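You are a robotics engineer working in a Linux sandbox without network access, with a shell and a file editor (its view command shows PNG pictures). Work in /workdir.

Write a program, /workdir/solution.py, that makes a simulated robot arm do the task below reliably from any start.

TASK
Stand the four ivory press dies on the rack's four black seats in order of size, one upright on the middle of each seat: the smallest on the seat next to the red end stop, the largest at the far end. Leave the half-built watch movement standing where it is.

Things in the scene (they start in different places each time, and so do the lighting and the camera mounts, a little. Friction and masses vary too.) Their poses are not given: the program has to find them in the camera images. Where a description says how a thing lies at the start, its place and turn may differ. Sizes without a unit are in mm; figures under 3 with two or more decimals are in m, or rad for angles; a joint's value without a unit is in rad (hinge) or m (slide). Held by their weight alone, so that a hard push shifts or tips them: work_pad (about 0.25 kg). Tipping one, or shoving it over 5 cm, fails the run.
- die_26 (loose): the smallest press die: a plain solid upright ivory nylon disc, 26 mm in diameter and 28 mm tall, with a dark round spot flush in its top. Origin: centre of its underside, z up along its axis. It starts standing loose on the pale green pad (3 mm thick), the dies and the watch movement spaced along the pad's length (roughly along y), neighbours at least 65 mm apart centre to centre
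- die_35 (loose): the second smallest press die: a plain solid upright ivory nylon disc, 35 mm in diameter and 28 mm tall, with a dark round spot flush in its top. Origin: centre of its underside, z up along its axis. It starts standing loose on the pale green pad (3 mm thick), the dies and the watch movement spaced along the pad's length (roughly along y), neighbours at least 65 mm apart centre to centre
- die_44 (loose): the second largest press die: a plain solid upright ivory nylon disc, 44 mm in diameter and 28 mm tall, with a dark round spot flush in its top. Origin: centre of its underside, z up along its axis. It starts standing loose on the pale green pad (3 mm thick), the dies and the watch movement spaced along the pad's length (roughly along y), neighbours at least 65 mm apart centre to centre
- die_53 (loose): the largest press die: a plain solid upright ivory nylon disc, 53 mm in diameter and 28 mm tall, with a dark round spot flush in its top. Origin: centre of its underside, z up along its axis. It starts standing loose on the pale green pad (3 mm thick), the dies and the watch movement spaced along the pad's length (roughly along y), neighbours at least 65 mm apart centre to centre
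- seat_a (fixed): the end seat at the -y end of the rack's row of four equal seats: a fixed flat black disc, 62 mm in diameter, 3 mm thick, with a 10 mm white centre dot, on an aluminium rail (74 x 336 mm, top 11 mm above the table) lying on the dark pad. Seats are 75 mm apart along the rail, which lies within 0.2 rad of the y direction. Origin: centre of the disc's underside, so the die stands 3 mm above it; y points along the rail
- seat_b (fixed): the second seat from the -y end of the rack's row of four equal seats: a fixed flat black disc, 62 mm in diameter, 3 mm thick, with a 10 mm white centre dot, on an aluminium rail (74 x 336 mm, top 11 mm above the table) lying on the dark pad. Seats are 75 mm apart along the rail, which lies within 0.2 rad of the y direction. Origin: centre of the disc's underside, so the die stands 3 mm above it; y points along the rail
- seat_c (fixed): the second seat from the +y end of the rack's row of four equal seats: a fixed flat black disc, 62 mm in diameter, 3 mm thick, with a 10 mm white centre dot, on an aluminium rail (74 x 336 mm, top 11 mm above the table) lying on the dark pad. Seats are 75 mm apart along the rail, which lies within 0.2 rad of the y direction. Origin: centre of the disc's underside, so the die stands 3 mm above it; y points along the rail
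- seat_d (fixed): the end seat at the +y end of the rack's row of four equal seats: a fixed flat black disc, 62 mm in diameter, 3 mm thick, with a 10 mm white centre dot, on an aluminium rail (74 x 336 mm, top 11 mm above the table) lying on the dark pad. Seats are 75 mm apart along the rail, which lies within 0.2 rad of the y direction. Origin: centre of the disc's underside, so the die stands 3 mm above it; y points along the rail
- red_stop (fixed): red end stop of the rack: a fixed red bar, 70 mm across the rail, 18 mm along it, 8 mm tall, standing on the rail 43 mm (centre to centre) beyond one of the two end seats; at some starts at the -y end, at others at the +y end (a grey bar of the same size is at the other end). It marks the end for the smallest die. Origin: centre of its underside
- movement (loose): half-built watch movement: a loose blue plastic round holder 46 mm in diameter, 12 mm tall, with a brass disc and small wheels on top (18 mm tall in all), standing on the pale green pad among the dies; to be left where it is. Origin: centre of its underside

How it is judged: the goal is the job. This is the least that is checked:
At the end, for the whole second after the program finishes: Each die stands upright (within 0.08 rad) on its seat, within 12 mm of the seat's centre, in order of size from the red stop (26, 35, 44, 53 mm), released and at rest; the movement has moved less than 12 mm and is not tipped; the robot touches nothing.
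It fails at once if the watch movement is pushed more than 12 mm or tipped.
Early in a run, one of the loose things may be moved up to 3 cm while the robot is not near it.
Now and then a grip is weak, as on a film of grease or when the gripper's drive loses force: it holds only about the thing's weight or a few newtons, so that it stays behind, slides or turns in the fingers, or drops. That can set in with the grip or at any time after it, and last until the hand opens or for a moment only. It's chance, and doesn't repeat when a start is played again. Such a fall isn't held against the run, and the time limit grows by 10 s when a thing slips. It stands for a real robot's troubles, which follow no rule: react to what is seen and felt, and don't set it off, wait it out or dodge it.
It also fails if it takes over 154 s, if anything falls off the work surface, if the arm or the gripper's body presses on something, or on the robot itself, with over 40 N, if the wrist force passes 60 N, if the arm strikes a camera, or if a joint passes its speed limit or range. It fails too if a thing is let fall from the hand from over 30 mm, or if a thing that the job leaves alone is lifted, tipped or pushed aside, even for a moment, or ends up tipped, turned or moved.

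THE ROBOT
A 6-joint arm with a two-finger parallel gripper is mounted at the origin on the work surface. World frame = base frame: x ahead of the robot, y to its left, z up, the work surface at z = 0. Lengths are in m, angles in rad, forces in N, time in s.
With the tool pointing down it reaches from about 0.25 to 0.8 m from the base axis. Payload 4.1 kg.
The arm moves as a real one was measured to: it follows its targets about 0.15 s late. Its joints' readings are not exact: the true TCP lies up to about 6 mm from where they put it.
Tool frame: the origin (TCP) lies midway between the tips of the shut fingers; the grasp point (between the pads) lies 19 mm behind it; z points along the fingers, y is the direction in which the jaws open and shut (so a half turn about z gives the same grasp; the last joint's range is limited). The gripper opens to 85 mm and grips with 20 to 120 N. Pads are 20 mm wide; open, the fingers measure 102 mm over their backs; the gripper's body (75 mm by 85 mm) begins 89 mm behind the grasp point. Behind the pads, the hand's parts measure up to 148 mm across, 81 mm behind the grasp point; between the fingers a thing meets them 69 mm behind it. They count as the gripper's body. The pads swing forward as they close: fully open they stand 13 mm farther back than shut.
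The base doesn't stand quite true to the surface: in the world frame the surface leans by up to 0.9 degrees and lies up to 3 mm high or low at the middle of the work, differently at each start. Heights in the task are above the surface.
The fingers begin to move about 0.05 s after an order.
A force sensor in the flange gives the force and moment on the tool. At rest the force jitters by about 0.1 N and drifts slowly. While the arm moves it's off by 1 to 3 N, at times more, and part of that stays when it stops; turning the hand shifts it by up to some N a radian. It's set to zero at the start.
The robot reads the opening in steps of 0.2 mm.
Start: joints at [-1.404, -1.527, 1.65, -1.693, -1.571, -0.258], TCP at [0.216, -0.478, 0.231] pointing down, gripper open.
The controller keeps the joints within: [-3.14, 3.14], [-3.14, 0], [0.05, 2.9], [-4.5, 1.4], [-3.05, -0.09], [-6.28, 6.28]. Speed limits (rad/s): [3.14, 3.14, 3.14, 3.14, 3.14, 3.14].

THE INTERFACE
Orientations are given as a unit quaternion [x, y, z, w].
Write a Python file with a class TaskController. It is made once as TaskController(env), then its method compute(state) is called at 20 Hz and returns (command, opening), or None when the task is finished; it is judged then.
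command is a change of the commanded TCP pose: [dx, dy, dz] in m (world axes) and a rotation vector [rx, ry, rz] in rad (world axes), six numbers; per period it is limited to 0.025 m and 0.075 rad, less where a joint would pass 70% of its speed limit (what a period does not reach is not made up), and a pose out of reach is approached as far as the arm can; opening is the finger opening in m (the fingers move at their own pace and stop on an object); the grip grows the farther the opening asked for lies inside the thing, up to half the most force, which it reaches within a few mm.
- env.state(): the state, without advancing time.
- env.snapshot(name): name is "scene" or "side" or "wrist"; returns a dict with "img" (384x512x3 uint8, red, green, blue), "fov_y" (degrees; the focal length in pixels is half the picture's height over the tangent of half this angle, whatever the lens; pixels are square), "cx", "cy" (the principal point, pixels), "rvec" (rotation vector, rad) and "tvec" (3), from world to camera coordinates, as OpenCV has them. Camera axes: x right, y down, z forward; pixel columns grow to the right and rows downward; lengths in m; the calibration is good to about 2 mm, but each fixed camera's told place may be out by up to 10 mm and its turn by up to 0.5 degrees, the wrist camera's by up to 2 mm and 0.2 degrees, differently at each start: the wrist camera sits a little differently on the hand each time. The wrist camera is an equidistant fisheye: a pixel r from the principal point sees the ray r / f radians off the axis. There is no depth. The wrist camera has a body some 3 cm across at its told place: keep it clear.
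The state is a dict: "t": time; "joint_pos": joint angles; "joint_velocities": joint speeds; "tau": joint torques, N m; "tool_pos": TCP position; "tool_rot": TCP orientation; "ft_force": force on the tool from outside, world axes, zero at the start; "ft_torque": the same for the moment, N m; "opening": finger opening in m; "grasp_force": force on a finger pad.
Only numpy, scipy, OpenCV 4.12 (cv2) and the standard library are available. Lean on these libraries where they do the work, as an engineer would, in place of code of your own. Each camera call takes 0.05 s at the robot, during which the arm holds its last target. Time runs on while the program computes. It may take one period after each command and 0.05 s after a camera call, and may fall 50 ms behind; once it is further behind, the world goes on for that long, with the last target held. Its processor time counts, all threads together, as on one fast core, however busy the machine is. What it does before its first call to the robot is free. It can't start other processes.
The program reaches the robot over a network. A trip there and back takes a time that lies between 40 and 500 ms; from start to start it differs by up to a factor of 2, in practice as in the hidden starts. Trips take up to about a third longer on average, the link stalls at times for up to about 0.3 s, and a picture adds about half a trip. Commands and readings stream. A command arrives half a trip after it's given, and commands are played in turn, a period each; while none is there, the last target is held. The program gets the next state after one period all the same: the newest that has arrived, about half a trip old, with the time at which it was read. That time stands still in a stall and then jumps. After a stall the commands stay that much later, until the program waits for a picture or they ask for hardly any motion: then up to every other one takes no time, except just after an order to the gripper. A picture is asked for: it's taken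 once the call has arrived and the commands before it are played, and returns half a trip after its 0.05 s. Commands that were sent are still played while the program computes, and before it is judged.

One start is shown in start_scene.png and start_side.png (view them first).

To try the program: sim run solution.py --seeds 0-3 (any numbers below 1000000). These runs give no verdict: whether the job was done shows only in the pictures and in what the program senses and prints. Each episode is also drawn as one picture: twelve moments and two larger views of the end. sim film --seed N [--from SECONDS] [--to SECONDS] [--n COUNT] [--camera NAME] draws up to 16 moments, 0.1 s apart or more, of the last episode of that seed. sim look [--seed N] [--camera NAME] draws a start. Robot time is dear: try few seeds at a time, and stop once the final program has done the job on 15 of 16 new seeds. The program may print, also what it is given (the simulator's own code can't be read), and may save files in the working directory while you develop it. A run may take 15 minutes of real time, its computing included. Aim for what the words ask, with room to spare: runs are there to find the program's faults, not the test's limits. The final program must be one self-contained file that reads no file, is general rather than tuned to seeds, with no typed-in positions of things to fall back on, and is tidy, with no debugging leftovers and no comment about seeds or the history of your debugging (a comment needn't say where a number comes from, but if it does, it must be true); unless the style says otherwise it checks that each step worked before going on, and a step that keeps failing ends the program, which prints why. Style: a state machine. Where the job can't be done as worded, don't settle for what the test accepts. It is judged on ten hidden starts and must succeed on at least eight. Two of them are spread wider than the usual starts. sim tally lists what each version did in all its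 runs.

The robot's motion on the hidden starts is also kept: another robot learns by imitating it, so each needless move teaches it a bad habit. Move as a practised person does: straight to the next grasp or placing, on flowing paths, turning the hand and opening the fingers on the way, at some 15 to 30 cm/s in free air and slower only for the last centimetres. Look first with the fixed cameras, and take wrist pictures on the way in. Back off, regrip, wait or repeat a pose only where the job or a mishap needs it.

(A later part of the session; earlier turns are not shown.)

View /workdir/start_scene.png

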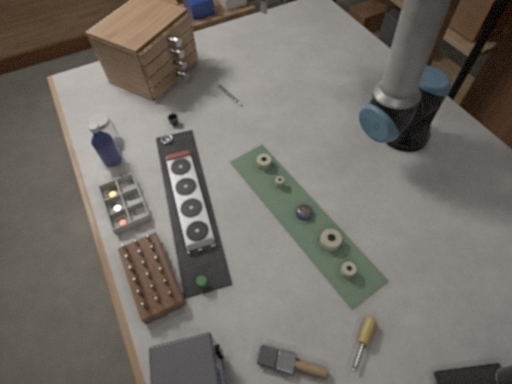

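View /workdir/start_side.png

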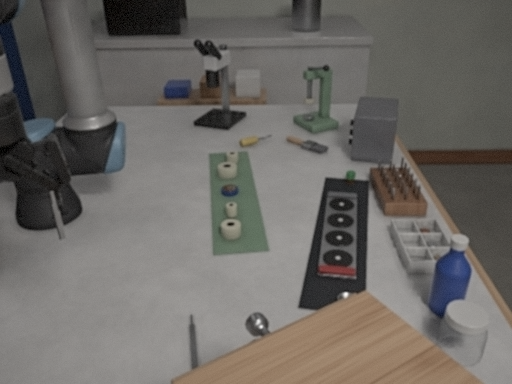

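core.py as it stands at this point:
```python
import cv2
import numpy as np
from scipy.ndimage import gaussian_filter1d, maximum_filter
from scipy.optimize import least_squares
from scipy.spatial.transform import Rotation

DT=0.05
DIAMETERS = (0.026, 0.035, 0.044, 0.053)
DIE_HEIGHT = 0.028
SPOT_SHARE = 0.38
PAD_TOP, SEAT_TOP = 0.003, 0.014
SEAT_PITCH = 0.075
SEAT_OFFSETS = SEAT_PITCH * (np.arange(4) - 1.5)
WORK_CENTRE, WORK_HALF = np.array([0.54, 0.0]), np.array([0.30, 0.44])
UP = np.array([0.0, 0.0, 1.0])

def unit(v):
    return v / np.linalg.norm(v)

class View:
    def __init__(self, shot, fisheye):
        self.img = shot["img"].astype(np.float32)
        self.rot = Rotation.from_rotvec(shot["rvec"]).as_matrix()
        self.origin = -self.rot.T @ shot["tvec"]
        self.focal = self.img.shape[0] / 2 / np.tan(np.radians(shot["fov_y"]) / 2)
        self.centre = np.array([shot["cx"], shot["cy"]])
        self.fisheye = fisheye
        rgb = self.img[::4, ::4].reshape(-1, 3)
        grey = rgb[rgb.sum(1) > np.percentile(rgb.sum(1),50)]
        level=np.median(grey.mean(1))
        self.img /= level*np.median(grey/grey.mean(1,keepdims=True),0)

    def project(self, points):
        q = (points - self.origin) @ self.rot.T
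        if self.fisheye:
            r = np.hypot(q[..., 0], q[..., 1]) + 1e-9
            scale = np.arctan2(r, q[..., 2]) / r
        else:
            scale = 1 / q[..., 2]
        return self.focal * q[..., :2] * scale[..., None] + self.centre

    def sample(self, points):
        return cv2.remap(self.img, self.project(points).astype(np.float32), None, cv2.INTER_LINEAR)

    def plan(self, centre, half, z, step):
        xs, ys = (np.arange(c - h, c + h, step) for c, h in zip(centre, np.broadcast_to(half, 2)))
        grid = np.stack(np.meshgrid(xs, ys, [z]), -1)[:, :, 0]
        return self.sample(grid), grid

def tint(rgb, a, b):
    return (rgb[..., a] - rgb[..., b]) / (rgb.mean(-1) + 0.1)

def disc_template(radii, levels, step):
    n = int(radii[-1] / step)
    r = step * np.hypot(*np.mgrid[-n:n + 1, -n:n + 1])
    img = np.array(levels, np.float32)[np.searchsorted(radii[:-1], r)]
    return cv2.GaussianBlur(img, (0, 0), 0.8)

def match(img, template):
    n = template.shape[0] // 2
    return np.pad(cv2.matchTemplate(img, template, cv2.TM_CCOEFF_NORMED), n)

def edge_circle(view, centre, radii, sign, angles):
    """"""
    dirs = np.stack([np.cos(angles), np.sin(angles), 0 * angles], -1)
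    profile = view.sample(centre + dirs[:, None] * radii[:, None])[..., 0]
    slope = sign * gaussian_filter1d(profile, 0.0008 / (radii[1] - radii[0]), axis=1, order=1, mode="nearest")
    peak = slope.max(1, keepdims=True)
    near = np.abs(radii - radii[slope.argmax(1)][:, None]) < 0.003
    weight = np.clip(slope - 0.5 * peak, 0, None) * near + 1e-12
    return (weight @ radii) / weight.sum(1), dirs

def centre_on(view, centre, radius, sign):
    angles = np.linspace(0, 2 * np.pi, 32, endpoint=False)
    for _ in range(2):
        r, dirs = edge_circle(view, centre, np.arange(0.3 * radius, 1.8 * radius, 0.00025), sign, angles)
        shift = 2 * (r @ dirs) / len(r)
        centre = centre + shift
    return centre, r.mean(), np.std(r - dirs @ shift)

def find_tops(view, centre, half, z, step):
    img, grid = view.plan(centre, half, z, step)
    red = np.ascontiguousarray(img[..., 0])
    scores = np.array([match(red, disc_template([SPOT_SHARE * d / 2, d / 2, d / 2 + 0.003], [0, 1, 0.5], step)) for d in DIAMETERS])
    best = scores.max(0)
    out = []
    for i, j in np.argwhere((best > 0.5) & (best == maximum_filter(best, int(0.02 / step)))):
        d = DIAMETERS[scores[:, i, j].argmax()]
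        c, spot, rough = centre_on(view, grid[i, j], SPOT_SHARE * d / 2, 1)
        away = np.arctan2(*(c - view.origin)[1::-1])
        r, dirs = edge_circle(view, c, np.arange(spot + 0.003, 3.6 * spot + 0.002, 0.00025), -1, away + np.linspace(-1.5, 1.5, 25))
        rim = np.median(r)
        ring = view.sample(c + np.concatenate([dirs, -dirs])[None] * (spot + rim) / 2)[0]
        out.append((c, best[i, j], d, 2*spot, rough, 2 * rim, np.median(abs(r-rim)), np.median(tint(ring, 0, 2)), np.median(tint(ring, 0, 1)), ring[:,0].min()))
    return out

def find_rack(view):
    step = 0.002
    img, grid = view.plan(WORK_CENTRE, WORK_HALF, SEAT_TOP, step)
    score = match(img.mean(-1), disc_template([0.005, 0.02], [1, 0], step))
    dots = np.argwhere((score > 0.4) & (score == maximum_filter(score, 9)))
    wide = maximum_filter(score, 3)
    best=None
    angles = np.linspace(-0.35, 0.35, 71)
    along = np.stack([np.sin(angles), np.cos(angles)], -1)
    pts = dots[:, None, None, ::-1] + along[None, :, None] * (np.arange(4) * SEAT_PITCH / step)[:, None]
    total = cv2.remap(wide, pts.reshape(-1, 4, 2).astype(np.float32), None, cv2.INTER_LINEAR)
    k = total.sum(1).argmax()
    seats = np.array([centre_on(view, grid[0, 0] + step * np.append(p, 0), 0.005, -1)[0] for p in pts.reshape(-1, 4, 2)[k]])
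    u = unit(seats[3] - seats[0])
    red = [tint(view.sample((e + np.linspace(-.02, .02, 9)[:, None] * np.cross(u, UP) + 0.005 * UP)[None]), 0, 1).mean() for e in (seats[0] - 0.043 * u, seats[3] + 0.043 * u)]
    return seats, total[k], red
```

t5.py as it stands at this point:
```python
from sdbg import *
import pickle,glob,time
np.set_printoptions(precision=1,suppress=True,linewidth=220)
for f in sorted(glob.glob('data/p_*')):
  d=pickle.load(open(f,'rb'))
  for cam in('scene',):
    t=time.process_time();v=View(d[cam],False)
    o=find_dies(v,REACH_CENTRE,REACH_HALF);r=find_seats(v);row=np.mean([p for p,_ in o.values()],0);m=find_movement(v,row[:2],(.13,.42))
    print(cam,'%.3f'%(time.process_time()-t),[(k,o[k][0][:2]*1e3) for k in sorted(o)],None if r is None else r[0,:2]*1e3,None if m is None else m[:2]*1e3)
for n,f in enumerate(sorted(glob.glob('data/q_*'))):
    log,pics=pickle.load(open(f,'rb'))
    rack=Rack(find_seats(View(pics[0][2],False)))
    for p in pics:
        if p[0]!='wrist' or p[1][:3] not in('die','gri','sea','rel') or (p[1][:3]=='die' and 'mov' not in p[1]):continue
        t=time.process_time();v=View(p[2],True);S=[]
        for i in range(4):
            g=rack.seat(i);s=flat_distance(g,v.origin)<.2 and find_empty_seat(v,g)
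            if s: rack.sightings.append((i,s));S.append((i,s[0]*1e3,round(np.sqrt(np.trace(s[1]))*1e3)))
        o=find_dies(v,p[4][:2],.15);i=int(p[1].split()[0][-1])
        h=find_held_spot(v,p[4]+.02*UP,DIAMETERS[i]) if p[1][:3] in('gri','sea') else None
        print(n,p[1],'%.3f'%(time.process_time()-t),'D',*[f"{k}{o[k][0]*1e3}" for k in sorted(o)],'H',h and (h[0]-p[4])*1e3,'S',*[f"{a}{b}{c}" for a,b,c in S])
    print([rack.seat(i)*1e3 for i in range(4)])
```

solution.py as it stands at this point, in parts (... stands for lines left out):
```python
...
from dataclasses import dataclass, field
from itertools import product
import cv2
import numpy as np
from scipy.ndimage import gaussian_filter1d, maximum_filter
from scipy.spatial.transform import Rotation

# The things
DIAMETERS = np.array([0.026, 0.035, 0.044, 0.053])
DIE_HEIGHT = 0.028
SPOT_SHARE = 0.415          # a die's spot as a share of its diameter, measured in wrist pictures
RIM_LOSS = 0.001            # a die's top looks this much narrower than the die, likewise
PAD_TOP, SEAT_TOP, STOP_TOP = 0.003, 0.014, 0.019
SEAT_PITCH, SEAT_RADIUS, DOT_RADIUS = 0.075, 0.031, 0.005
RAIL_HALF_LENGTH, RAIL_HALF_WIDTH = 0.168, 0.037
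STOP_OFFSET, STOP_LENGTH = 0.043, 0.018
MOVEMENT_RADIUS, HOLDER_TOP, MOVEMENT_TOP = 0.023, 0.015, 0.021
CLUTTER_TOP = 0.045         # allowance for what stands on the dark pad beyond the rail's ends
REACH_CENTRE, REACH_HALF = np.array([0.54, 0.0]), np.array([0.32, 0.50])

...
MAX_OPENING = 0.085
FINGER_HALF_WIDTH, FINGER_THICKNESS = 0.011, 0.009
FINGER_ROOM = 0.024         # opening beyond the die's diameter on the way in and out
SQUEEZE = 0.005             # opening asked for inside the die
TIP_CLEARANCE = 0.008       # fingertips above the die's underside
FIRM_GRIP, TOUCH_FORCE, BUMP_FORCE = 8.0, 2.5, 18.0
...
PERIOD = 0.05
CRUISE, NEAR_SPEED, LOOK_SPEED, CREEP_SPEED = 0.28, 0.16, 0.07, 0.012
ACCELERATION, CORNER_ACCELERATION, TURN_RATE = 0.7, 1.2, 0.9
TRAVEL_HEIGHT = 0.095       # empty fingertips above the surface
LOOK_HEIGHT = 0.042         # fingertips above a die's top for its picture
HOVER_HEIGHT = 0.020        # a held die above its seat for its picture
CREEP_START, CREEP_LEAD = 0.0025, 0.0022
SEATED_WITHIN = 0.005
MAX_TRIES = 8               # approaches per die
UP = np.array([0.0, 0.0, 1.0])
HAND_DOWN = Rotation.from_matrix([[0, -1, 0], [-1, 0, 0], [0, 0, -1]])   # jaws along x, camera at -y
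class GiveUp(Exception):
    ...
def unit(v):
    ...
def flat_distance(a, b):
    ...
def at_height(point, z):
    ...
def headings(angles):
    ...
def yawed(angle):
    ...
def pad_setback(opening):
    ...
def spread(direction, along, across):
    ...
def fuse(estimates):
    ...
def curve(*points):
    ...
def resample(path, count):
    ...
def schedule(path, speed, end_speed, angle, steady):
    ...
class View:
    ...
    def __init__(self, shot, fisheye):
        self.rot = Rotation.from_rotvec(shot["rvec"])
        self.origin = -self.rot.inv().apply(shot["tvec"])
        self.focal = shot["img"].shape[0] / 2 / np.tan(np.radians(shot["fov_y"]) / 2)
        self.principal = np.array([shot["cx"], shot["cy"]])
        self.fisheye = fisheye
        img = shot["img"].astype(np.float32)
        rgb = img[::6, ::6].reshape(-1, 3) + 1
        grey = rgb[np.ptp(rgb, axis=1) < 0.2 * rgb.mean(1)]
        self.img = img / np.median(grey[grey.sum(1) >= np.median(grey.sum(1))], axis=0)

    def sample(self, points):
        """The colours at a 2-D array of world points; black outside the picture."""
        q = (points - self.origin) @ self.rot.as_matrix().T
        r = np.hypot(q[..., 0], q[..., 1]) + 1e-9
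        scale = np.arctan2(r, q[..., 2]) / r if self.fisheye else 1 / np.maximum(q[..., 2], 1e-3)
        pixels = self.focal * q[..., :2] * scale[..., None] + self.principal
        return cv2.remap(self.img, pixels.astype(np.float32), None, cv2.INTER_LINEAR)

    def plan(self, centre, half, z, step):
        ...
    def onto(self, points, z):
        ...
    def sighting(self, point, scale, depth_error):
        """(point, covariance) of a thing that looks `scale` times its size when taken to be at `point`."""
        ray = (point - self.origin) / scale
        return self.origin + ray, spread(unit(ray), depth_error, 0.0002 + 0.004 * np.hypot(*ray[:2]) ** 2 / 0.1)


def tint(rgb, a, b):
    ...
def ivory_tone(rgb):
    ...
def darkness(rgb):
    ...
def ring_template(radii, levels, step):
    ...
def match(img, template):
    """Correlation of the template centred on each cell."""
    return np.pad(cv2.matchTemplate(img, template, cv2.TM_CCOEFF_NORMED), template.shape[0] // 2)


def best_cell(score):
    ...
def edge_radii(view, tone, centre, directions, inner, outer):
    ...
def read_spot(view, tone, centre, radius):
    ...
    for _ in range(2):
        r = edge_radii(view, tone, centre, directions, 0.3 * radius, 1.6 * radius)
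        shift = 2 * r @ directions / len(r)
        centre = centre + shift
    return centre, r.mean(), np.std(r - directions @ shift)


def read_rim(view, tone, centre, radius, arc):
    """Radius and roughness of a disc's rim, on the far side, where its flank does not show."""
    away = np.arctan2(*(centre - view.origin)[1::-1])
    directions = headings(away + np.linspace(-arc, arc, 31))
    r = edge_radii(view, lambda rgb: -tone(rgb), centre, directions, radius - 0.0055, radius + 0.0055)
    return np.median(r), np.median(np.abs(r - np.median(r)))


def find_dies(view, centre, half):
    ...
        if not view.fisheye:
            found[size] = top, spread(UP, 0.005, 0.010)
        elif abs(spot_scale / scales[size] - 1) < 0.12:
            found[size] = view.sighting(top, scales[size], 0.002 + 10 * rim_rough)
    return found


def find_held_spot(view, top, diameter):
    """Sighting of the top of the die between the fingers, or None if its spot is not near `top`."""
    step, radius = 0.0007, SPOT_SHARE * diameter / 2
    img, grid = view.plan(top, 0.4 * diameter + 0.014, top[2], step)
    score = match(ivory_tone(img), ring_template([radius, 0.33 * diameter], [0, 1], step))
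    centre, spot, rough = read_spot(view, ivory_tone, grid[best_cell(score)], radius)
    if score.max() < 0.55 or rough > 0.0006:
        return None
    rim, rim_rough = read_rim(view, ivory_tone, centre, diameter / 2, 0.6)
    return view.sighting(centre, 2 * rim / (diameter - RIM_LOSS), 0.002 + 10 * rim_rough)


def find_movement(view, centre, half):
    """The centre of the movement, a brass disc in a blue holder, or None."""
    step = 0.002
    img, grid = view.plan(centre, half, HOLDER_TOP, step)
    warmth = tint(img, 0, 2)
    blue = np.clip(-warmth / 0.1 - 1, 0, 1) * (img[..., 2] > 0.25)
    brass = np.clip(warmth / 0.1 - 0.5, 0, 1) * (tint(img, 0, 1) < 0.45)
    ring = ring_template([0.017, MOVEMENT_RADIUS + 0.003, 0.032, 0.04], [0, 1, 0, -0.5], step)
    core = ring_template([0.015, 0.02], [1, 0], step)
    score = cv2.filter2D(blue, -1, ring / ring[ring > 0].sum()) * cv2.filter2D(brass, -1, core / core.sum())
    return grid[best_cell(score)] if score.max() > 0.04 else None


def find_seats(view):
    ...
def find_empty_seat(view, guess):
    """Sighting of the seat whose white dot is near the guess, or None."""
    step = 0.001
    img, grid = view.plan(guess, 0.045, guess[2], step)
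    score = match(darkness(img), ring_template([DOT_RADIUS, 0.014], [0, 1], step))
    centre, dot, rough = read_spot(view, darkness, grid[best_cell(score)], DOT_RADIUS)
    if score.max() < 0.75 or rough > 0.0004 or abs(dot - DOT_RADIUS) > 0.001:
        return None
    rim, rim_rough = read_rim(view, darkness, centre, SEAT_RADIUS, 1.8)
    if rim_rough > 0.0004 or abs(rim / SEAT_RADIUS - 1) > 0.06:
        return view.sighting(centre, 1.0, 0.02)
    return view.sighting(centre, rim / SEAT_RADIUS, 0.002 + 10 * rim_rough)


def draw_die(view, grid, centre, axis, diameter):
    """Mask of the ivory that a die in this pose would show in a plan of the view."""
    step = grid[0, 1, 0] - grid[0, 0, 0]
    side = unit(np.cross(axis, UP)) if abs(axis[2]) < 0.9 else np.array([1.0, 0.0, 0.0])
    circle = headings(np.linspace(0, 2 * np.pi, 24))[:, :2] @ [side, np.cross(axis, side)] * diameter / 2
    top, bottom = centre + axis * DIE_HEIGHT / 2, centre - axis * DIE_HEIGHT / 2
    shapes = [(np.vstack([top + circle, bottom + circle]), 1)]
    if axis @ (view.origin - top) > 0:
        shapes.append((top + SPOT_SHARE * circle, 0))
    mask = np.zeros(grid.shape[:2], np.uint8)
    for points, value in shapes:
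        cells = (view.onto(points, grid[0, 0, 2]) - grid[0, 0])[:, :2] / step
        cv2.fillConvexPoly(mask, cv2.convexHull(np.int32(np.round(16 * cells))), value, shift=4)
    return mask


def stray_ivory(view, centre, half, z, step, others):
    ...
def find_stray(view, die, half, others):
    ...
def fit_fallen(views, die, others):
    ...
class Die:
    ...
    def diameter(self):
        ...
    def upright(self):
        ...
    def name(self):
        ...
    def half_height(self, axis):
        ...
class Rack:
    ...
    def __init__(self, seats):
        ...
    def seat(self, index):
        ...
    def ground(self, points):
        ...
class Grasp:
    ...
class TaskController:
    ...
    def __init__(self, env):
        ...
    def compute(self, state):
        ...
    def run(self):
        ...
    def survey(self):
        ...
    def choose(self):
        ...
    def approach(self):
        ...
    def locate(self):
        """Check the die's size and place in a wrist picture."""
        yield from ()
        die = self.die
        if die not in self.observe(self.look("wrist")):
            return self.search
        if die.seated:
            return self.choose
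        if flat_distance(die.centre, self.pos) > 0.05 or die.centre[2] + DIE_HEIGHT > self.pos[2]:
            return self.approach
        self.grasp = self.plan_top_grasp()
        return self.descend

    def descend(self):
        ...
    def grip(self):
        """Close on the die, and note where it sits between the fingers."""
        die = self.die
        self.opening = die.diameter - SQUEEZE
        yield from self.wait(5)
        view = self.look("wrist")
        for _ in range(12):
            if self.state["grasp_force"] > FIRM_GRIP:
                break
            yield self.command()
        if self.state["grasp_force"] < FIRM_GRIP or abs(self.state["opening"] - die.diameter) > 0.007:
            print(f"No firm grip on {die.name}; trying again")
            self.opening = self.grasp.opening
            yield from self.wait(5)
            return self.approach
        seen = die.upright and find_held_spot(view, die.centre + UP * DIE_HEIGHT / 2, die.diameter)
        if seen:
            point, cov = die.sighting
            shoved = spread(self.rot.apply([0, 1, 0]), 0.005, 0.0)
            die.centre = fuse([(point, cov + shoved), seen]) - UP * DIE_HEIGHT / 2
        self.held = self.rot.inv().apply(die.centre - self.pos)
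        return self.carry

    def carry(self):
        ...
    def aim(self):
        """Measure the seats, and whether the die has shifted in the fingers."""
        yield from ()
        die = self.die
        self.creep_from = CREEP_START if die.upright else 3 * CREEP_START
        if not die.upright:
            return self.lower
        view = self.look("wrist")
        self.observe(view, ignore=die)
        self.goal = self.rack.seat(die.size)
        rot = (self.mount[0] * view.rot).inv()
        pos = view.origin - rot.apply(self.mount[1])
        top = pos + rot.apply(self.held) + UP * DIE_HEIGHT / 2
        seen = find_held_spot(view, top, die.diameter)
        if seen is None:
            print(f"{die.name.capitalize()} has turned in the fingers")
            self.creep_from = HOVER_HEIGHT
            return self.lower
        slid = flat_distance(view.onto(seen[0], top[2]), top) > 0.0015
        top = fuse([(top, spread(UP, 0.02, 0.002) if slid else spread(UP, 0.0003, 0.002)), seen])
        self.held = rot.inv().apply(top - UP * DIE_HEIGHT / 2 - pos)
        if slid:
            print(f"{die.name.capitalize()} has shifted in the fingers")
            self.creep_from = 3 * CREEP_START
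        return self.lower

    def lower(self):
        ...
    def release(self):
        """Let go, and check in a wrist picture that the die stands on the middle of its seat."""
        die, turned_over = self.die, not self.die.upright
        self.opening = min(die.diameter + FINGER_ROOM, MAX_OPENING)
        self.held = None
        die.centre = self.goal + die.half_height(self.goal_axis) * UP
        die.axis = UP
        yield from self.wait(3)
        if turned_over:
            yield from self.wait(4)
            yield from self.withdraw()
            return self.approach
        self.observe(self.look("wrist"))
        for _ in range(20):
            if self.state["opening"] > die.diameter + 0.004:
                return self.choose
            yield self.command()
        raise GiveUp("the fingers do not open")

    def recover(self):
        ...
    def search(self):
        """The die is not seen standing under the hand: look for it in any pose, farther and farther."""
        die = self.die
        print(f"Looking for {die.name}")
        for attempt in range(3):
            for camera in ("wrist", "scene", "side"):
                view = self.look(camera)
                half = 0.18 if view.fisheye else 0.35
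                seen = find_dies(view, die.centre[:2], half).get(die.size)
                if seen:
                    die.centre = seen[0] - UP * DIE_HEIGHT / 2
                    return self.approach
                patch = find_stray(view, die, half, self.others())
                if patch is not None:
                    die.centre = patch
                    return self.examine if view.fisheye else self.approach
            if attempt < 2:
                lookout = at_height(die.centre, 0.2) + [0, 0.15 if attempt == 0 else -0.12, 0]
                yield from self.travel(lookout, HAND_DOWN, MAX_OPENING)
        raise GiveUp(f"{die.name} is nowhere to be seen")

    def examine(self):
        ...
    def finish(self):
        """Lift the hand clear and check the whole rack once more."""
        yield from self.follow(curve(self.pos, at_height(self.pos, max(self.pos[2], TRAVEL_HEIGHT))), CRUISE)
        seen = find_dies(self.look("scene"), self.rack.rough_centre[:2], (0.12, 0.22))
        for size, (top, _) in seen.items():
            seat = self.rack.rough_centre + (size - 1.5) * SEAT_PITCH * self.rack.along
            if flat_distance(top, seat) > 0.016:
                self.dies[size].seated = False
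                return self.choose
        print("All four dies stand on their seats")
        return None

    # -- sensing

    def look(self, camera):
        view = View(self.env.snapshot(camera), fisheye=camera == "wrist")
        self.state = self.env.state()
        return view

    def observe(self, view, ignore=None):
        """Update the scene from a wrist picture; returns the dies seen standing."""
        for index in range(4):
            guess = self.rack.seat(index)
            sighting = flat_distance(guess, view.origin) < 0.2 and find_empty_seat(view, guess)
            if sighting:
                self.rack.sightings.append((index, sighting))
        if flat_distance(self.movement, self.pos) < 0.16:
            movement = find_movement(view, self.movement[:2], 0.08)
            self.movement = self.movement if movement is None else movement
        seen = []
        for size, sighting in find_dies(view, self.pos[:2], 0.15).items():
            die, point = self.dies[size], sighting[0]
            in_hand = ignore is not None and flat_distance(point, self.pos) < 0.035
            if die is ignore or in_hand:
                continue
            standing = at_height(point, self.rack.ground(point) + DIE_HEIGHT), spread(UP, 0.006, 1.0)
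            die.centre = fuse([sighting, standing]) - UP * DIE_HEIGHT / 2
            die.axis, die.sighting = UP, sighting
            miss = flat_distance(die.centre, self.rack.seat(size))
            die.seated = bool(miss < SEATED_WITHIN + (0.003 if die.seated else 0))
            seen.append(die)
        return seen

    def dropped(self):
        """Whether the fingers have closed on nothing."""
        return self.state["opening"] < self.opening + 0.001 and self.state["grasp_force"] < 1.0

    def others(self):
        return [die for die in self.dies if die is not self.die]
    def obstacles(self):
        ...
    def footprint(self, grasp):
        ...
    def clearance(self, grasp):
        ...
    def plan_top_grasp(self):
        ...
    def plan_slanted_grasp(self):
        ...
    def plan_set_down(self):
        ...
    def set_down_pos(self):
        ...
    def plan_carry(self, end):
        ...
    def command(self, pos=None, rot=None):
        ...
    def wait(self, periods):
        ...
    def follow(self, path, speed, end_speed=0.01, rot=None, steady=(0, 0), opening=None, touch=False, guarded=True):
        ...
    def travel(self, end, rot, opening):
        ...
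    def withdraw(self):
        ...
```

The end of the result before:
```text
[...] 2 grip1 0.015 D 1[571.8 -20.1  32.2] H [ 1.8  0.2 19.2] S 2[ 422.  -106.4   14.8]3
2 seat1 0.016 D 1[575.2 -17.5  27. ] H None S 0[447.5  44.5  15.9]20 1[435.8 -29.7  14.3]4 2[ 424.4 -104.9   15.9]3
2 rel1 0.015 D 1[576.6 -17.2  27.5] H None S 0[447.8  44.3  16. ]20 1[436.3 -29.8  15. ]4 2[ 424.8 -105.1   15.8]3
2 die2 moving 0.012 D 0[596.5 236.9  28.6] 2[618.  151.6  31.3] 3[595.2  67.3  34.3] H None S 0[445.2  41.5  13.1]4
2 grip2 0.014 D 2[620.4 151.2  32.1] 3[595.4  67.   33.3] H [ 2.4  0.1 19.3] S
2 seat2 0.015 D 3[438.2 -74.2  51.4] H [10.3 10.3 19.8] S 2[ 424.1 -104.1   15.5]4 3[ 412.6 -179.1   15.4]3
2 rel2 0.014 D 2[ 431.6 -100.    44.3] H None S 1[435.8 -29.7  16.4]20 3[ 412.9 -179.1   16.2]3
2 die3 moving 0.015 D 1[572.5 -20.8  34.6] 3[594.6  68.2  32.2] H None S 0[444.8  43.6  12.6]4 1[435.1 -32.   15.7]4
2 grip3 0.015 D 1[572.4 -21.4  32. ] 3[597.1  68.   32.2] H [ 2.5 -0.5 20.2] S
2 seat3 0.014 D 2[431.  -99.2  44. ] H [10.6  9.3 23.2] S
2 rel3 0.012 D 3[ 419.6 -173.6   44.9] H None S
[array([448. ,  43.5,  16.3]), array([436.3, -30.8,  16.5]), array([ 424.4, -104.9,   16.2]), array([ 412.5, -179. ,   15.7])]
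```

```bash
cd /workdir; python3 - <<'E'
s=open('solution.py').read()
def rep(a,b):
    global s
    assert s.count(a)==1,(s.count(a),a)
    s=s.replace(a,b)
def between(a,b,new):
    global s
    i=s.index(a);j=s.index(b,i);s=s[:i]+new+s[j:]
between('        img = shot["img"].astype','    def sample','''        self.img = shot["img"].astype(np.float32)
        table = self.img[::6, ::6] if fisheye else self.plan(REACH_CENTRE, 0.7 * REACH_HALF, 0.0, 0.01)[0]
        rgb = table.reshape(-1, 3) + 1
        grey = rgb[np.ptp(rgb, axis=1) < 0.2 * rgb.mean(1)]
        self.img /= np.median(grey[grey.sum(1) > 0.6 * np.percentile(grey.sum(1), 90)], axis=0)

''')
between('def read_rim','def find_movement','''def read_rim(view, tone, centre, radius, arc, flank=0.0):
    """Radius and roughness of a disc's rim, within `arc` of its far side; its near side shows a flank."""
    ray = centre - view.origin
    directions = headings(np.arctan2(ray[1], ray[0]) + np.linspace(-arc, arc, 41))
    r = edge_radii(view, lambda rgb: -tone(rgb), centre, directions, radius - 0.004, radius + 0.004)
    r -= flank * np.clip(directions @ ray / ray[2], 0, None)
    scatter = np.percentile(np.abs(r[:, None] - r), 40, axis=1)
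    agreeing = np.abs(r - r[scatter.argmin()]) < 0.0006
    return r[agreeing].mean(), scatter.min()


def sight_top(view, top, spot, diameter, arc):
    """Sighting of a die's top in a wrist picture: its distance follows from the rim, or else the spot."""
    spot_scale = 2 * spot / (SPOT_SHARE * diameter)
    rim, rough = read_rim(view, ivory_tone, top, spot_scale * diameter / 2, arc)
    rim_scale = 2 * rim / (diameter - RIM_LOSS)
    if rough < 0.0003 and abs(rim_scale / spot_scale - 1) < 0.06:
        return view.sighting(top, rim_scale, 0.002)
    return view.sighting(top, spot_scale, 0.007)


def find_dies(view, centre, half, ground=lambda point: PAD_TOP):
    """The dies that stand spot up, as {size index: (centre of the top, covariance)}."""
    step = 0.0015 if view.fisheye else 0.002
    img, grid = view.plan(centre, half, PAD_TOP + DIE_HEIGHT, step)
    tone = ivory_tone(img)
    scores = np.array([match(tone, ring_template([0.2 * d, 0.5 * d, 0.5 * d + 0.003], [0, 1, 0.5], step))
                       for d in DIAMETERS])
    score = scores.max(0)
    peaks = np.argwhere((score > 0.5) & (score == maximum_filter(score, int(0.02 / step))))
    found = {}
    for i, j in sorted(peaks, key=lambda p: -score[p[0], p[1]])[:10]:
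        size = int(scores[:, i, j].argmax())
        top = view.onto(grid[i, j], ground(grid[i, j]) + DIE_HEIGHT)
        top, spot, rough = read_spot(view, ivory_tone, top, SPOT_SHARE * DIAMETERS[size] / 2)
        if view.fisheye:
            size = int(np.abs(np.log(2 * spot / (SPOT_SHARE * DIAMETERS))).argmin())
        else:       # the spot is too blurred to tell the size by
            rim, _ = read_rim(view, ivory_tone, top, DIAMETERS[size] / 2, 1.5)
            size = int(np.abs(DIAMETERS - RIM_LOSS - 2 * rim).argmin())
        ring = view.sample(top + 0.35 * DIAMETERS[size] * headings(np.linspace(0, 2 * np.pi, 24))[None])
        yellow, red = np.median(tint(ring, 0, 2)), np.median(tint(ring, 0, 1))
        if size in found or not (0.005 < yellow < 0.3 and abs(red) < 0.1):
            continue
        if view.fisheye and rough < 0.0004:
            found[size] = sight_top(view, top, spot, DIAMETERS[size], 1.5)
        elif not view.fisheye and rough < 0.0015:
            found[size] = top, spread(UP, 0.005, 0.010)
    return found


def find_die_in_hand(view, top, diameter):
    """Sighting of the top of the die between the fingers, or None if its spot is not near `top`."""
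    step, radius = 0.0007, SPOT_SHARE * diameter / 2
    img, grid = view.plan(top, 0.4 * diameter + 0.014, top[2], step)
    score = match(ivory_tone(img), ring_template([radius, 0.33 * diameter], [0, 1], step))
    centre, spot, rough = read_spot(view, ivory_tone, grid[best_cell(score)], radius)
    if score.max() < 0.55 or rough > 0.0005:
        return None
    return sight_top(view, centre, spot, diameter, 0.8)


''')
s=s.replace('find_held_spot','find_die_in_hand')
between('    rim, rim_rough = read_rim(view, darkness','def draw_die','''    rim, rough = read_rim(view, darkness, centre, SEAT_RADIUS, np.pi, SEAT_THICKNESS)
    if rough > 0.0003:
        return view.sighting(centre, 1.0, 0.02)
    return view.sighting(centre, rim / SEAT_RADIUS, 0.002)


''')
rep("SEAT_PITCH, SEAT_RADIUS, DOT_RADIUS = 0.075, 0.031, 0.005","SEAT_PITCH, SEAT_THICKNESS, DOT_RADIUS = 0.075, 0.003, 0.005\nSEAT_RADIUS = 0.0308        # as it looks in wrist pictures")
rep("score.max() > 0.04 else","score.max() > 0.015 else")
rep("0.0002 + 0.004 * np.hypot(*ray[:2]) ** 2 / 0.1)","0.0002 + 0.04 * (ray[:2] @ ray[:2]))")
between('    def observe(','    def dropped','''    def observe(self, view, held_top=None):
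        """Update the scene from a wrist picture; returns the dies seen standing."""
        for index in range(4):
            guess = self.rack.seat(index)
            sighting = flat_distance(guess, view.origin) < 0.2 and find_empty_seat(view, guess)
            if sighting:
                self.rack.sightings.append((index, sighting))
        if flat_distance(self.movement, self.pos) < 0.16:
            movement = find_movement(view, self.movement[:2], 0.08)
            self.movement = self.movement if movement is None else movement
        seen = []
        for size, sighting in find_dies(view, self.pos[:2], 0.15, self.rack.ground).items():
            die, point = self.dies[size], sighting[0]
            if held_top is not None:    # a die in the hand would be taken for a larger one standing below
                if die is self.die or flat_distance(view.onto(point, held_top[2]), held_top) < 0.025:
                    continue
            self.note_standing(die, sighting)
            seen.append(die)
        return seen

    def note_standing(self, die, sighting):
        point = sighting[0]
        resting = at_height(point, self.rack.ground(point) + DIE_HEIGHT), spread(UP, 0.005, 1.0)
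        die.centre = fuse([sighting, resting]) - UP * DIE_HEIGHT / 2
        die.axis, die.sighting = UP, sighting
        miss = flat_distance(die.centre, self.rack.seat(die.size))
        die.seated = bool(miss < SEATED_WITHIN + (0.003 if die.seated else 0))

''')
rep('''        self.observe(view, ignore=die)
        self.goal = self.rack.seat(die.size)
''','')
rep('''        seen = find_die_in_hand(view, top, die.diameter)
''','''        self.observe(view, top)
        self.goal = self.rack.seat(die.size)
        seen = find_die_in_hand(view, top, die.diameter)
''')
rep('''        self.observe(self.look("wrist"))
        for _''','''        view, top = self.look("wrist"), self.goal + DIE_HEIGHT * UP
        self.observe(view, top)
        seen = find_die_in_hand(view, top, die.diameter)
        if seen:
            self.note_standing(die, seen)
        for _''')
rep("seen = find_dies(view, die.centre[:2], half).get","seen = find_dies(view, die.centre[:2], half, self.rack.ground).get")
rep('''seen = find_dies(self.look("scene"), self.rack.rough_centre[:2], (0.12, 0.22))''','''seen = find_dies(self.look("scene"), self.rack.rough_centre[:2], (0.1, 0.2), lambda point: SEAT_TOP)''')
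rep("flat_distance(top, seat) > 0.016","flat_distance(top, seat) > 0.009")
open('solution.py','w').write(s)
E
sed -i "s/from sdbg/from solution/; s/find_held_spot/find_die_in_hand/; s/find_dies(v,p\[4\]\[:2\],.15)/find_dies(v,p[4][:2],.15,rack.ground)/" t5.py; python3 t5.py
```

```text
scene 0.189 [(0, array([510.2, -32.6])), (1, array([ 536.6, -183. ])), (2, array([ 515.4, -264.4])), (3, array([486.7, 120.3]))] [658.6 205.7] [478.2  24.1]
scene 0.059 [(0, array([ 594.8, -134.6])), (1, array([566.3, 188.9])), (2, array([615.6,  40.2])), (3, array([591.3, 114.1]))] [440.6 -19.9] [624.  -67.8]
scene 0.060 [(0, array([599.2, 235.7])), (1, array([574. , -15.5])), (2, array([621.2, 154. ])), (3, array([598.3,  71.7]))] [453.   48.1] [ 564.2 -114.5]
scene 0.061 [(0, array([434.2, 322.7])), (1, array([405.1,  89.4])), (2, array([392.4, 183.4])), (3, array([ 399.6, -102.9]))] [ 670.5 -132.7] [387.8  -2.9]
scene 0.055 [(0, array([660. ,  16.8])), (1, array([ 663.3, -165.2])), (2, array([661.6,  99.5])), (3, array([670.8, -83.1]))] [475.4 -80.7] [683.9 231. ]
scene 0.062 [(3, array([481.1,  89.4]))] [631.7 143.8] [ 439.1 -104.6]
scene 0.056 [(0, array([ 464.9, -310.1])), (1, array([486.7, 113.6])), (2, array([472.8, -33.9])), (3, array([ 471.7, -124.5]))] [714.2  15.5] [ 472.  -200.7]
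scene 0.054 [(0, array([ 563.8, -125.2])), (1, array([640.5, 228.3])), (2, array([601.7, 172.6])), (3, array([602.1,  86.6]))] [ 381.3 -200.4] [582.  -17.4]
0 die0 moving 0.010 D 0[445.2 327.7  36.3] H None S
0 grip0 0.009 D 0[446.2 323.9  45.8] H [ 0.8 -5.3 33.8] S
0 seat0 0.011 D 1[662.1 -97.9  33.4] H [-6.1 10.1 25.6] S 0[ 679.7 -127.7   19.4]2
0 rel0 0.010 D 0[ 670.8 -135.2   46.8] H None S
0 die1 moving 0.008 D 1[415.6  96.2  34.6] H None S
0 grip1 0.009 D 1[416.5  96.3  34.1] H [ 0.5 -1.2 22.4] S
0 seat1 0.012 D 0[ 671.4 -135.9   47.4] 2[655.9 -33.9  45.9] H [-12.    5.8  22.9] S
0 rel1 0.011 D 0[ 671.4 -136.1   48.2] 1[670.6 -59.2  46. ] H None S
0 die2 moving 0.007 D 2[403.1 188.9  36.1] H None S
0 grip2 0.009 D 2[404.  189.   36.2] H [ 0.6 -1.7 24.4] S
0 seat2 0.014 D 1[671.3 -60.5  46.8] 3[655.   36.3  57.2] H [-11.6   5.4  24.6] S 3[675.3  99.5  18.3]20
0 rel2 0.013 D 1[671.2 -60.8  45.9] 2[668.2  14.3  48.9] H None S
0 die3 moving 0.008 D 3[410.8 -97.1  35.1] H None S
0 grip3 0.011 D 3[411.6 -97.4  34.3] H [ 0.6 -1.8 22.5] S
0 seat3 0.013 D 2[668.6  14.2  49.4] H [-11.2  -9.8  21.6] S
0 rel3 0.013 D 2[668.7  13.9  45.3] 3[667.1  89.8  49.9] H None S
[array([ 679.7, -127.6,   19.1]), array([678.3, -52.5,  19.2]), array([676.7,  23.1,  19.3]), array([675.3,  98.5,  19.2])]
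1 die0 moving 0.010 D 0[510.6 -44.8  30.7] H None S 3[661.6 -26.7  14.2]3
1 grip0 0.013 D 0[510.5 -45.2  30.7] H [ 0.   0.3 18.4] S 3[662.2 -27.2  14.6]3
1 seat0 0.012 D H None S 1[662.  121.6  18.5]2
1 rel0 0.013 D H None S 0[662.3 197.   17.6]2 1[662.2 121.   18.2]2
1 die1 moving 0.008 D 1[ 536.7 -201.1   32.2] 2[ 514.5 -285.6   27.1] H None S
1 grip1 0.010 D 1[ 537.2 -200.5   30.3] 2[ 514.9 -284.8   28. ] H [ 0.5 -0.2 18.4] S
1 seat1 0.013 D 2[652.3 135.5  42.4] H [ -4.6 -13.5  18.7] S 2[661.4  46.6  17.6]2
1 rel1 0.012 D 1[659.2 130.5  47.5] H None S 2[661.6  46.   17.1]2
1 die2 moving 0.008 D 2[ 514.7 -284.8   31.2] H None S
1 grip2 0.009 D 2[ 515.2 -284.3   29.4] H [ 0.5 -0.1 17.5] S
1 seat2 0.012 D 3[651.8  58.3  50.5] H [ -5.2 -12.9  17.1] S 3[660.9 -28.3  16.8]2
1 rel2 0.011 D 2[658.8  57.1  46.4] H None S 3[661.1 -29.   15.9]2
1 die3 moving 0.012 D 3[486.9 110.8  34.2] H None S 3[662.1 -28.5  13.6]3
1 grip3 0.014 D 3[488.4 111.1  32.7] H [ 0.9 -0.5 20.9] S
1 seat3 0.013 D 2[658.7  57.8  44.9] H [-11.3   7.9  20.3] S
1 rel3 0.011 D 3[658.5 -17.5  45.8] H None S
[array([662.3, 196.9,  17.1]), array([662.1, 121.4,  16.9]), array([661.5,  46.4,  16.5]), array([661.1, -28.6,  16.1])]
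2 die0 moving 0.010 D 0[596.2 234.5  30.1] 2[618.7 150.8  31.3] H None S
2 grip0 0.012 D 0[598.1 235.3  29. ] 2[619.3 150.3  31.3] H [ 1.8  0.9 17.6] S
2 seat0 0.013 D 1[573.2 -20.1  27.7] H None S 0[447.9  44.1  14.4]2 1[436.6 -30.9  16.8]2
2 rel0 0.012 D 1[574.2 -19.9  28.3] H None S 0[448.3  44.2  15. ]2 1[436.9 -30.9  17. ]2
2 die1 moving 0.014 D 1[570.  -20.2  32.2] 3[594.2  68.4  32.9] H None S 0[445.   45.1  13. ]3 1[435.3 -31.3  16.6]2 2[ 424.2 -105.8   17.2]2
2 grip1 0.014 D 1[571.7 -19.6  31. ] H [ 1.8  0.1 19.5] S 2[ 423.2 -106.2   16.3]3
2 seat1 0.014 D 1[574.9 -17.8  27.8] H None S 0[447.3  46.   13.4]2 1[436.  -30.2  16.1]2 2[ 424.5 -104.9   16.5]2
2 rel1 0.014 D 1[576.7 -17.2  27.5] H None S 0[447.8  44.4  15.8]20 1[436.3 -30.1  15.7]2 2[ 424.9 -105.    16.7]2
2 die2 moving 0.012 D 0[596.4 237.4  27.9] 2[618.  151.6  31.2] 3[595.2  67.3  34.2] H None S 0[446.3  41.7  14.7]3
2 grip2 0.015 D H [ 2.4 -0.  19.5] S
2 seat2 0.014 D 3[438.2 -74.1  51.1] H [10.3 10.4 19.7] S 2[ 424.1 -104.2   15.7]2 3[ 412.7 -179.    16.2]2
2 rel2 0.012 D 2[431.6 -99.5  43. ] H None S 1[435.8 -29.6  16.3]20 3[ 412.9 -179.    16.6]2
2 die3 moving 0.013 D 1[572.5 -20.8  33.9] 3[594.6  68.3  31.8] H None S 0[445.8  43.2  14.4]3 1[435.9 -31.9  17.1]3
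2 grip3 0.013 D 1[572.5 -21.4  32.3] 3[597.1  68.   32.1] H [ 2.5 -0.5 20.3] S
2 seat3 0.012 D 2[431.  -98.6  43.1] H [10.5 10.2 21. ] S
2 rel3 0.010 D 3[ 419.6 -173.5   44.7] H None S
[array([448. ,  43.6,  16. ]), array([436.3, -30.7,  16.4]), array([ 424.4, -104.8,   16.4]), array([ 412.6, -179. ,   16.2])]
```

```bash
cd /workdir; sed -i 's/abs(rim_scale \/ spot_scale - 1) < 0.06/abs(rim_scale \/ spot_scale - 1) < 0.1/' solution.py
sed 's/^        if size in found or not/        print(size,(top*1e3).round(),score[i,j].round(2),round(rough*1e3,2),round(yellow,3),round(red,3),round(spot*2e3,1))\n&/' solution.py > sdbg.py
python3 -c "
from sdbg import *
import pickle,glob
for k in (5,6,0):
  v=View(pickle.load(open(sorted(glob.glob('data/p_*'))[k],'rb'))['scene'],False);find_dies(v,REACH_CENTRE,REACH_HALF)
  img=v.plan(REACH_CENTRE,REACH_HALF,0,.05)[0];print(tint(img,0,2).round(2)[::2])
"
```

```text
0 [824. 400.  31.] 1.0 0.0 0.0 0.0 10.2
2 [816. 458.  31.] 1.0 0.0 0.0 0.0 17.2
2 [830. 458.  31.] 1.0 0.0 0.0 0.0 17.2
2 [784. 460.  31.] 1.0 0.0 0.0 0.0 17.2
2 [786. 460.  31.] 1.0 0.0 0.0 0.0 17.2
2 [792. 460.  31.] 1.0 0.0 0.0 0.0 17.2
2 [752. 468.  31.] 1.0 0.0 0.0 0.0 17.2
2 [818. 468.  31.] 1.0 0.0 0.0 0.0 17.2
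2 [764. 448.  31.] 0.92 0.0 0.0 0.0 17.2
3 [481.  89.  31.] 0.92 0.28 0.057 -0.016 19.2
[[ 0.    0.    0.    0.01 -0.    0.01  0.01  0.02  0.02  0.02  0.02  0.01
  -0.03]
 [ 0.    0.    0.   -0.   -0.    0.    0.01  0.   -0.    0.01  0.01 -0.01
  -0.13]
 [-0.    0.   -0.   -0.02 -0.03 -0.03  0.   -0.    0.   -0.    0.   -0.01
  -0.02]
 [-0.   -0.01 -0.   -0.   -0.02 -0.03  0.   -0.   -0.03 -0.04 -0.   -0.
  -0.  ]
 [-0.   -0.01 -0.   -0.   -0.08 -0.03 -0.   -0.    0.   -0.04 -0.   -0.
  -0.  ]
 [ 0.    0.    0.    0.   -0.03 -0.02 -0.01 -0.01  0.   -0.03  0.    0.
   0.32]
 [-0.    0.    0.    0.   -0.03  0.05 -0.02 -0.01 -0.03 -0.02  0.    0.01
   0.33]
 [-0.01 -0.01 -0.01 -0.   -0.   -0.   -0.    0.01  0.04 -0.01  0.   -0.
   0.01]
 [-0.   -0.01 -0.01 -0.01 -0.01 -0.   -0.   -0.   -0.   -0.   -0.01 -0.
  -0.05]
 [-0.01 -0.01 -0.01 -0.    0.02  0.05 -0.01 -0.    0.   -0.06 -0.01  0.
   0.  ]]
3 [828. 452.  31.] 1.0 0.0 0.0 0.0 20.8
3 [ 472. -125.   31.] 0.94 0.49 0.073 0.001 18.0
2 [473. -34.  31.] 0.9 0.36 0.068 -0.002 14.5
1 [487. 114.  31.] 0.9 0.28 0.054 -0.01 11.3
3 [802. 468.  31.] 0.83 0.0 0.0 0.0 20.8
0 [ 465. -310.   31.] 0.72 0.41 0.053 -0.032 8.2
0 [732. 191.  31.] 0.53 0.78 -0.052 -0.236 10.9
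1 [818. 468.  31.] 0.53 0.0 0.0 0.0 13.6
1 [840. 160.  31.] 0.51 1.03 0.41 0.25 11.8
[[-0.   -0.    0.   -0.    0.    0.    0.03  0.02  0.03  0.01  0.01  0.01
  -0.01]
 [ 0.    0.   -0.    0.   -0.    0.    0.01  0.    0.01  0.01  0.01  0.
  -0.01]
 [-0.   -0.    0.   -0.   -0.01  0.02 -0.    0.   -0.04 -0.01 -0.   -0.01
  -0.02]
 [-0.   -0.   -0.    0.   -0.01 -0.02 -0.01  0.    0.    0.01 -0.04 -0.
  -0.  ]
 [-0.   -0.   -0.   -0.   -0.01  0.04 -0.01  0.   -0.   -0.02 -0.02  0.
   0.  ]
 [ 0.   -0.    0.01  0.   -0.   -0.01 -0.01  0.    0.   -0.01  0.02 -0.01
   0.22]
 [-0.01 -0.    0.   -0.   -0.    0.09 -0.01 -0.   -0.   -0.02 -0.03 -0.01
   0.24]
 [-0.   -0.   -0.   -0.   -0.   -0.   -0.   -0.   -0.   -0.01  0.01  0.
   0.  ]
 [-0.01 -0.01 -0.01 -0.   -0.    0.   -0.   -0.   -0.   -0.   -0.01 -0.01
  -0.04]
 [-0.01 -0.   -0.   -0.    0.    0.18 -0.01 -0.    0.27  0.14 -0.   -0.03
   0.  ]]
3 [487. 120.  31.] 0.87 0.27 0.078 0.003 19.0
2 [ 515. -264.   31.] 0.81 0.58 0.073 -0.008 12.4
1 [ 537. -183.   31.] 0.76 0.43 0.06 -0.022 10.3
0 [510. -33.  31.] 0.71 0.34 0.054 -0.028 8.2
1 [634. 332.  31.] 0.61 0.86 -0.061 -0.26 11.4
1 [482.  31.  31.] 0.51 0.86 0.125 0.09 7.6
[[ 0.01  0.01  0.01  0.01  0.01  0.02  0.02  0.04  0.04  0.05  0.03  0.01
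   0.  ]
 [ 0.01  0.01  0.01  0.01  0.01  0.01  0.01  0.03  0.01  0.01  0.01  0.
  -0.18]
 [ 0.    0.01  0.    0.01  0.    0.    0.07 -0.01 -0.    0.    0.    0.
  -0.08]
 [ 0.    0.    0.01  0.    0.   -0.    0.07 -0.01  0.    0.    0.   -0.
  -0.  ]
 [-0.   -0.    0.    0.   -0.   -0.02 -0.02 -0.   -0.06 -0.06 -0.01  0.
  -0.  ]
 [ 0.   -0.   -0.   -0.   -0.    0.2  -0.01 -0.   -0.03  0.   -0.01 -0.
   0.47]
 [-0.   -0.    0.    0.   -0.01  0.07 -0.02 -0.   -0.03 -0.   -0.01 -0.
   0.52]
 [ 0.   -0.   -0.    0.   -0.   -0.   -0.01 -0.   -0.03  0.03 -0.01 -0.
   0.04]
 [-0.   -0.   -0.    0.   -0.   -0.   -0.   -0.   -0.05 -0.05 -0.01 -0.
  -0.01]
 [-0.   -0.   -0.   -0.    0.   -0.01 -0.   -0.01 -0.    0.   -0.05  0.
   0.  ]]
```

```bash
cd /workdir; python3 - <<'E'
s=open('solution.py').read()
a='''    """Correlation of the template centred on each cell."""
    return np.pad(cv2.matchTemplate(img, template, cv2.TM_CCOEFF_NORMED), template.shape[0] // 2)
'''
b='''    """Correlation of the template centred on each cell; zero where the picture is featureless."""
    score = np.pad(cv2.matchTemplate(img, template, cv2.TM_CCOEFF_NORMED), template.shape[0] // 2)
    variance = cv2.blur(img * img, template.shape) - cv2.blur(img, template.shape) ** 2
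    return score * (variance > 0.015 ** 2)
'''
assert a in s
open('solution.py','w').write(s.replace(a,b))
E
python3 t5.py | head -8
cat > devtail.py <<'E'


import pickle as _pk, time as _tm
_Base = TaskController
class TaskController(_Base):
    def __init__(s, env):
        s.log=[]; s.pics=[]; s.cur=''; s.trace=[]
        super().__init__(env)
    def look(s, cam):
        sh=s.env.snapshot(cam); s.pics.append((cam,s.cur,sh,len(s.log),s.pos.copy()))
        s.state=s.env.state(); return View(sh,cam=='wrist')
    def compute(s, st):
        try: c=super().compute(st)
        except Exception:
            import traceback; traceback.print_exc(); print(traceback.format_exc()); c=None
        s.log.append((st,s.pos.copy(),s.opening,s.cur))
        if c is None:
            fn='data/r_%d.pkl'%_tm.time_ns(); print(fn); print(' '.join(s.trace)); _pk.dump((s.log,s.pics),open(fn,'wb'))
        return c
    def run(s):
        step=s.survey
        try:
            while step:
                s.cur=step.__name__; s.trace.append('%s@%.1f'%(s.cur[:4],s.state['t']))
                if s.cur=='lower': tg=s.set_down_pos()[2]; hang=tg-s.goal[2]
                nxt=yield from step()
                if s.cur=='lower': s.note='die %d contact-expected %+.1f hang %.1f seat %.1f'%(s.die.size,(s.pos[2]-tg)*1e3,hang*1e3,s.goal[2]*1e3)
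                if s.cur=='grip': s.gf=s.state['grasp_force']
                if s.cur=='release': print(s.note,'grip %.0f'%s.gf,'miss',((s.die.centre-s.rack.seat(s.die.size))[:2]*1e3).round(1),s.die.seated)
                step=nxt
        except GiveUp as r: print('Stopped',r)
E
cat solution.py devtail.py > dev.py; sim run dev.py --seeds 0-3
```

```text
scene 0.151 [(0, array([510.2, -32.6])), (1, array([ 536.6, -183. ])), (2, array([ 515.4, -264.4])), (3, array([486.7, 120.3]))] [658.6 205.7] [478.2  24.1]
scene 0.066 [(0, array([ 594.8, -134.6])), (1, array([566.3, 188.9])), (2, array([615.6,  40.2])), (3, array([591.3, 114.1]))] [440.6 -19.9] [624.  -67.8]
scene 0.063 [(0, array([599.2, 235.7])), (1, array([574. , -15.5])), (2, array([621.2, 154. ])), (3, array([598.3,  71.7]))] [453.   48.1] [ 564.2 -114.5]
scene 0.067 [(0, array([434.2, 322.7])), (1, array([405.1,  89.4])), (2, array([392.4, 183.4])), (3, array([ 399.6, -102.9]))] [ 670.5 -132.7] [387.8  -2.9]
scene 0.060 [(0, array([660. ,  16.8])), (1, array([ 663.3, -165.2])), (2, array([661.6,  99.5])), (3, array([670.8, -83.1]))] [475.4 -80.7] [683.9 231. ]
scene 0.066 [(0, array([ 410.4, -172.1])), (1, array([ 435.4, -232.9])), (2, array([451.9, -29.1])), (3, array([481.1,  89.4]))] [631.7 143.8] [ 438.7 -104.2]
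scene 0.062 [(0, array([ 464.9, -310.1])), (1, array([486.7, 113.6])), (2, array([472.8, -33.9])), (3, array([ 471.7, -124.5]))] [714.2  15.5] [ 472.  -200.7]
scene 0.062 [(0, array([ 563.8, -125.2])), (1, array([640.5, 228.3])), (2, array([601.7, 172.6])), (3, array([602.1,  86.6]))] [ 381.3 -200.4] [582.  -17.4]
seed 0: ran (32.6 s, 0.08 s of it while the program computed)
  peaks (forces smoothed over 0.04 s; joint_speed as a share of its limit): {'wrist_N': 19.78, 'joint_speed': 0.3}
  printed:
    Bumped while carrying the 53 mm die
    die 3 contact-expected +2.5 hang 4.7 seat 20.3 grip 45 miss [-0.   0.3] True
    Bumped while carrying the 44 mm die
    die 2 contact-expected +0.6 hang 6.5 seat 20.5 grip 44 miss [-0.   0.3] True
    die 1 contact-expected -0.4 hang 7.8 seat 20.0 grip 42 miss [-0.   1.6] True
    die 0 contact-expected -2.2 hang 8.5 seat 19.7 grip 41 miss [ 0.2 -0.5] True
    All four dies stand on their seats
    data/r_1799214377234345542.pkl
    surv@0.0 choo@0.4 appr@0.4 loca@2.5 desc@2.7 grip@3.3 carr@3.8 reco@4.1 carr@4.6 aim@6.4 lowe@6.6 rele@7.5 choo@7.9 appr@7.9 loca@9.4 desc@9.8 grip@10.4 carr@10.9 reco@11.2 carr@11.7 aim@13.5 lowe@13.7 rele@14.8 choo@15.2 appr@15.2 loca@16.7 desc@17.0 grip@17.6 carr@18.1 aim@19.7 lowe@19.9 rele@21.2 choo@21.6 appr@21.6 loca@23.8 desc@24.1 grip@24.7 carr@25.3 aim@27.7 lowe@28.1 rele@29.9 choo@30.4 fini@30.4
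seed 1: ran (29.64 s, 0.07 s of it while the program computed)
  peaks (forces smoothed over 0.04 s; joint_speed as a share of its limit): {'wrist_N': 27.08, 'joint_speed': 0.28}
  printed:
    die 0 contact-expected -1.4 hang 8.3 seat 15.5 grip 41 miss [ 0.6 -0.5] True
    die 1 contact-expected -0.8 hang 7.7 seat 16.5 grip 42 miss [0.5 1.1] True
    die 2 contact-expected +0.0 hang 6.6 seat 16.6 grip 44 miss [0.3 0.4] True
    die 3 contact-expected +17.5 hang 4.9 seat 16.6 grip 46 miss [ 0.1 -0.2] True
    All four dies stand on their seats
    data/r_1799214374913358402.pkl
    surv@0.0 choo@0.5 appr@0.5 loca@3.8 desc@4.1 grip@4.7 carr@5.3 aim@6.8 lowe@7.1 rele@8.6 choo@9.1 appr@9.1 loca@10.2 desc@10.5 grip@11.1 carr@11.6 aim@12.6 lowe@12.9 rele@14.3 choo@14.8 appr@14.8 loca@16.2 desc@16.5 grip@17.1 carr@17.7 aim@19.5 lowe@19.8 rele@21.1 choo@21.6 appr@21.6 loca@23.0 desc@23.3 grip@23.9 carr@24.5 aim@26.3 lowe@26.6 rele@27.0 choo@27.4 fini@27.4
seed 2: ran (33.28 s, 0.08 s of it while the program computed)
  peaks (forces smoothed over 0.04 s; joint_speed as a share of its limit): {'wrist_N': 17.32, 'joint_speed': 0.29}
  printed:
    die 0 contact-expected +2.4 hang 8.1 seat 16.7 grip 40 miss [0.1 1.3] True
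    die 1 contact-expected +2.3 hang 8.1 seat 17.2 grip 41 miss [0.1 0.4] True
    die 2 contact-expected +1.6 hang 6.9 seat 16.9 grip 43 miss [0.1 0.2] True
    Bumped while carrying the 53 mm die
    The 53 mm die slipped out; going back for it
    Bumped while carrying the 53 mm die
    The 53 mm die has shifted in the fingers
    die 3 contact-expected +2.5 hang 11.5 seat 15.9 grip 45 miss [-0.2  0.4] True
    All four dies stand on their seats
    data/r_1799214386420893453.pkl
    surv@0.0 choo@0.4 appr@0.4 loca@2.8 desc@3.1 grip@3.7 carr@4.2 aim@5.7 lowe@6.0 rele@6.9 choo@7.3 appr@7.3 loca@9.2 desc@9.5 grip@10.2 carr@10.8 aim@12.5 lowe@12.7 rele@13.6 choo@14.0 appr@14.0 loca@16.1 desc@16.4 grip@17.0 carr@17.6 aim@19.4 lowe@19.8 rele@20.8 choo@21.2 appr@21.2 loca@22.5 desc@22.7 grip@23.3 carr@23.8 reco@24.2 carr@24.7 reco@24.9 appr@24.9 loca@25.0 desc@25.3 grip@25.9 carr@26.4 reco@26.7 carr@27.2 aim@28.7 lowe@29.0 rele@30.4 choo@31.1 fini@31.1
seed 3: ran (28.46 s, 0.08 s of it while the program computed)
  peaks (forces smoothed over 0.04 s; joint_speed as a share of its limit): {'wrist_N': 28.38, 'joint_speed': 0.28}
  printed:
    die 3 contact-expected +3.0 hang 4.3 seat 10.9 grip 45 miss [-0.6  0.3] True
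    die 2 contact-expected +1.6 hang 6.1 seat 11.5 grip 44 miss [0.1 0.2] True
    die 1 contact-expected +0.9 hang 7.2 seat 11.5 grip 42 miss [-0.   1.5] True
    die 0 contact-expected -0.4 hang 8.1 seat 11.5 grip 40 miss [ 0.2 -0.3] True
    All four dies stand on their seats
    data/r_1799214372158077421.pkl
    surv@0.0 choo@0.5 appr@0.5 loca@3.5 desc@3.8 grip@4.4 carr@5.0 aim@6.2 lowe@6.6 rele@7.3 choo@7.8 appr@7.8 loca@9.3 desc@9.6 grip@10.2 carr@10.8 aim@12.1 lowe@12.4 rele@13.5 choo@14.0 appr@14.0 loca@15.2 desc@15.5 grip@16.1 carr@16.6 aim@17.9 lowe@18.2 rele@19.3 choo@19.8 appr@19.8 loca@21.2 desc@21.6 grip@22.2 carr@22.7 aim@23.9 lowe@24.2 rele@25.6 choo@26.1 fini@26.1
seed 0 drawn, picture: /workdir/pics/film_15_0.png
seed 1 drawn, picture: /workdir/pics/film_15_1.png
seed 2 drawn, picture: /workdir/pics/film_15_2.png
seed 3 drawn, picture: /workdir/pics/film_15_3.png
4 run
```

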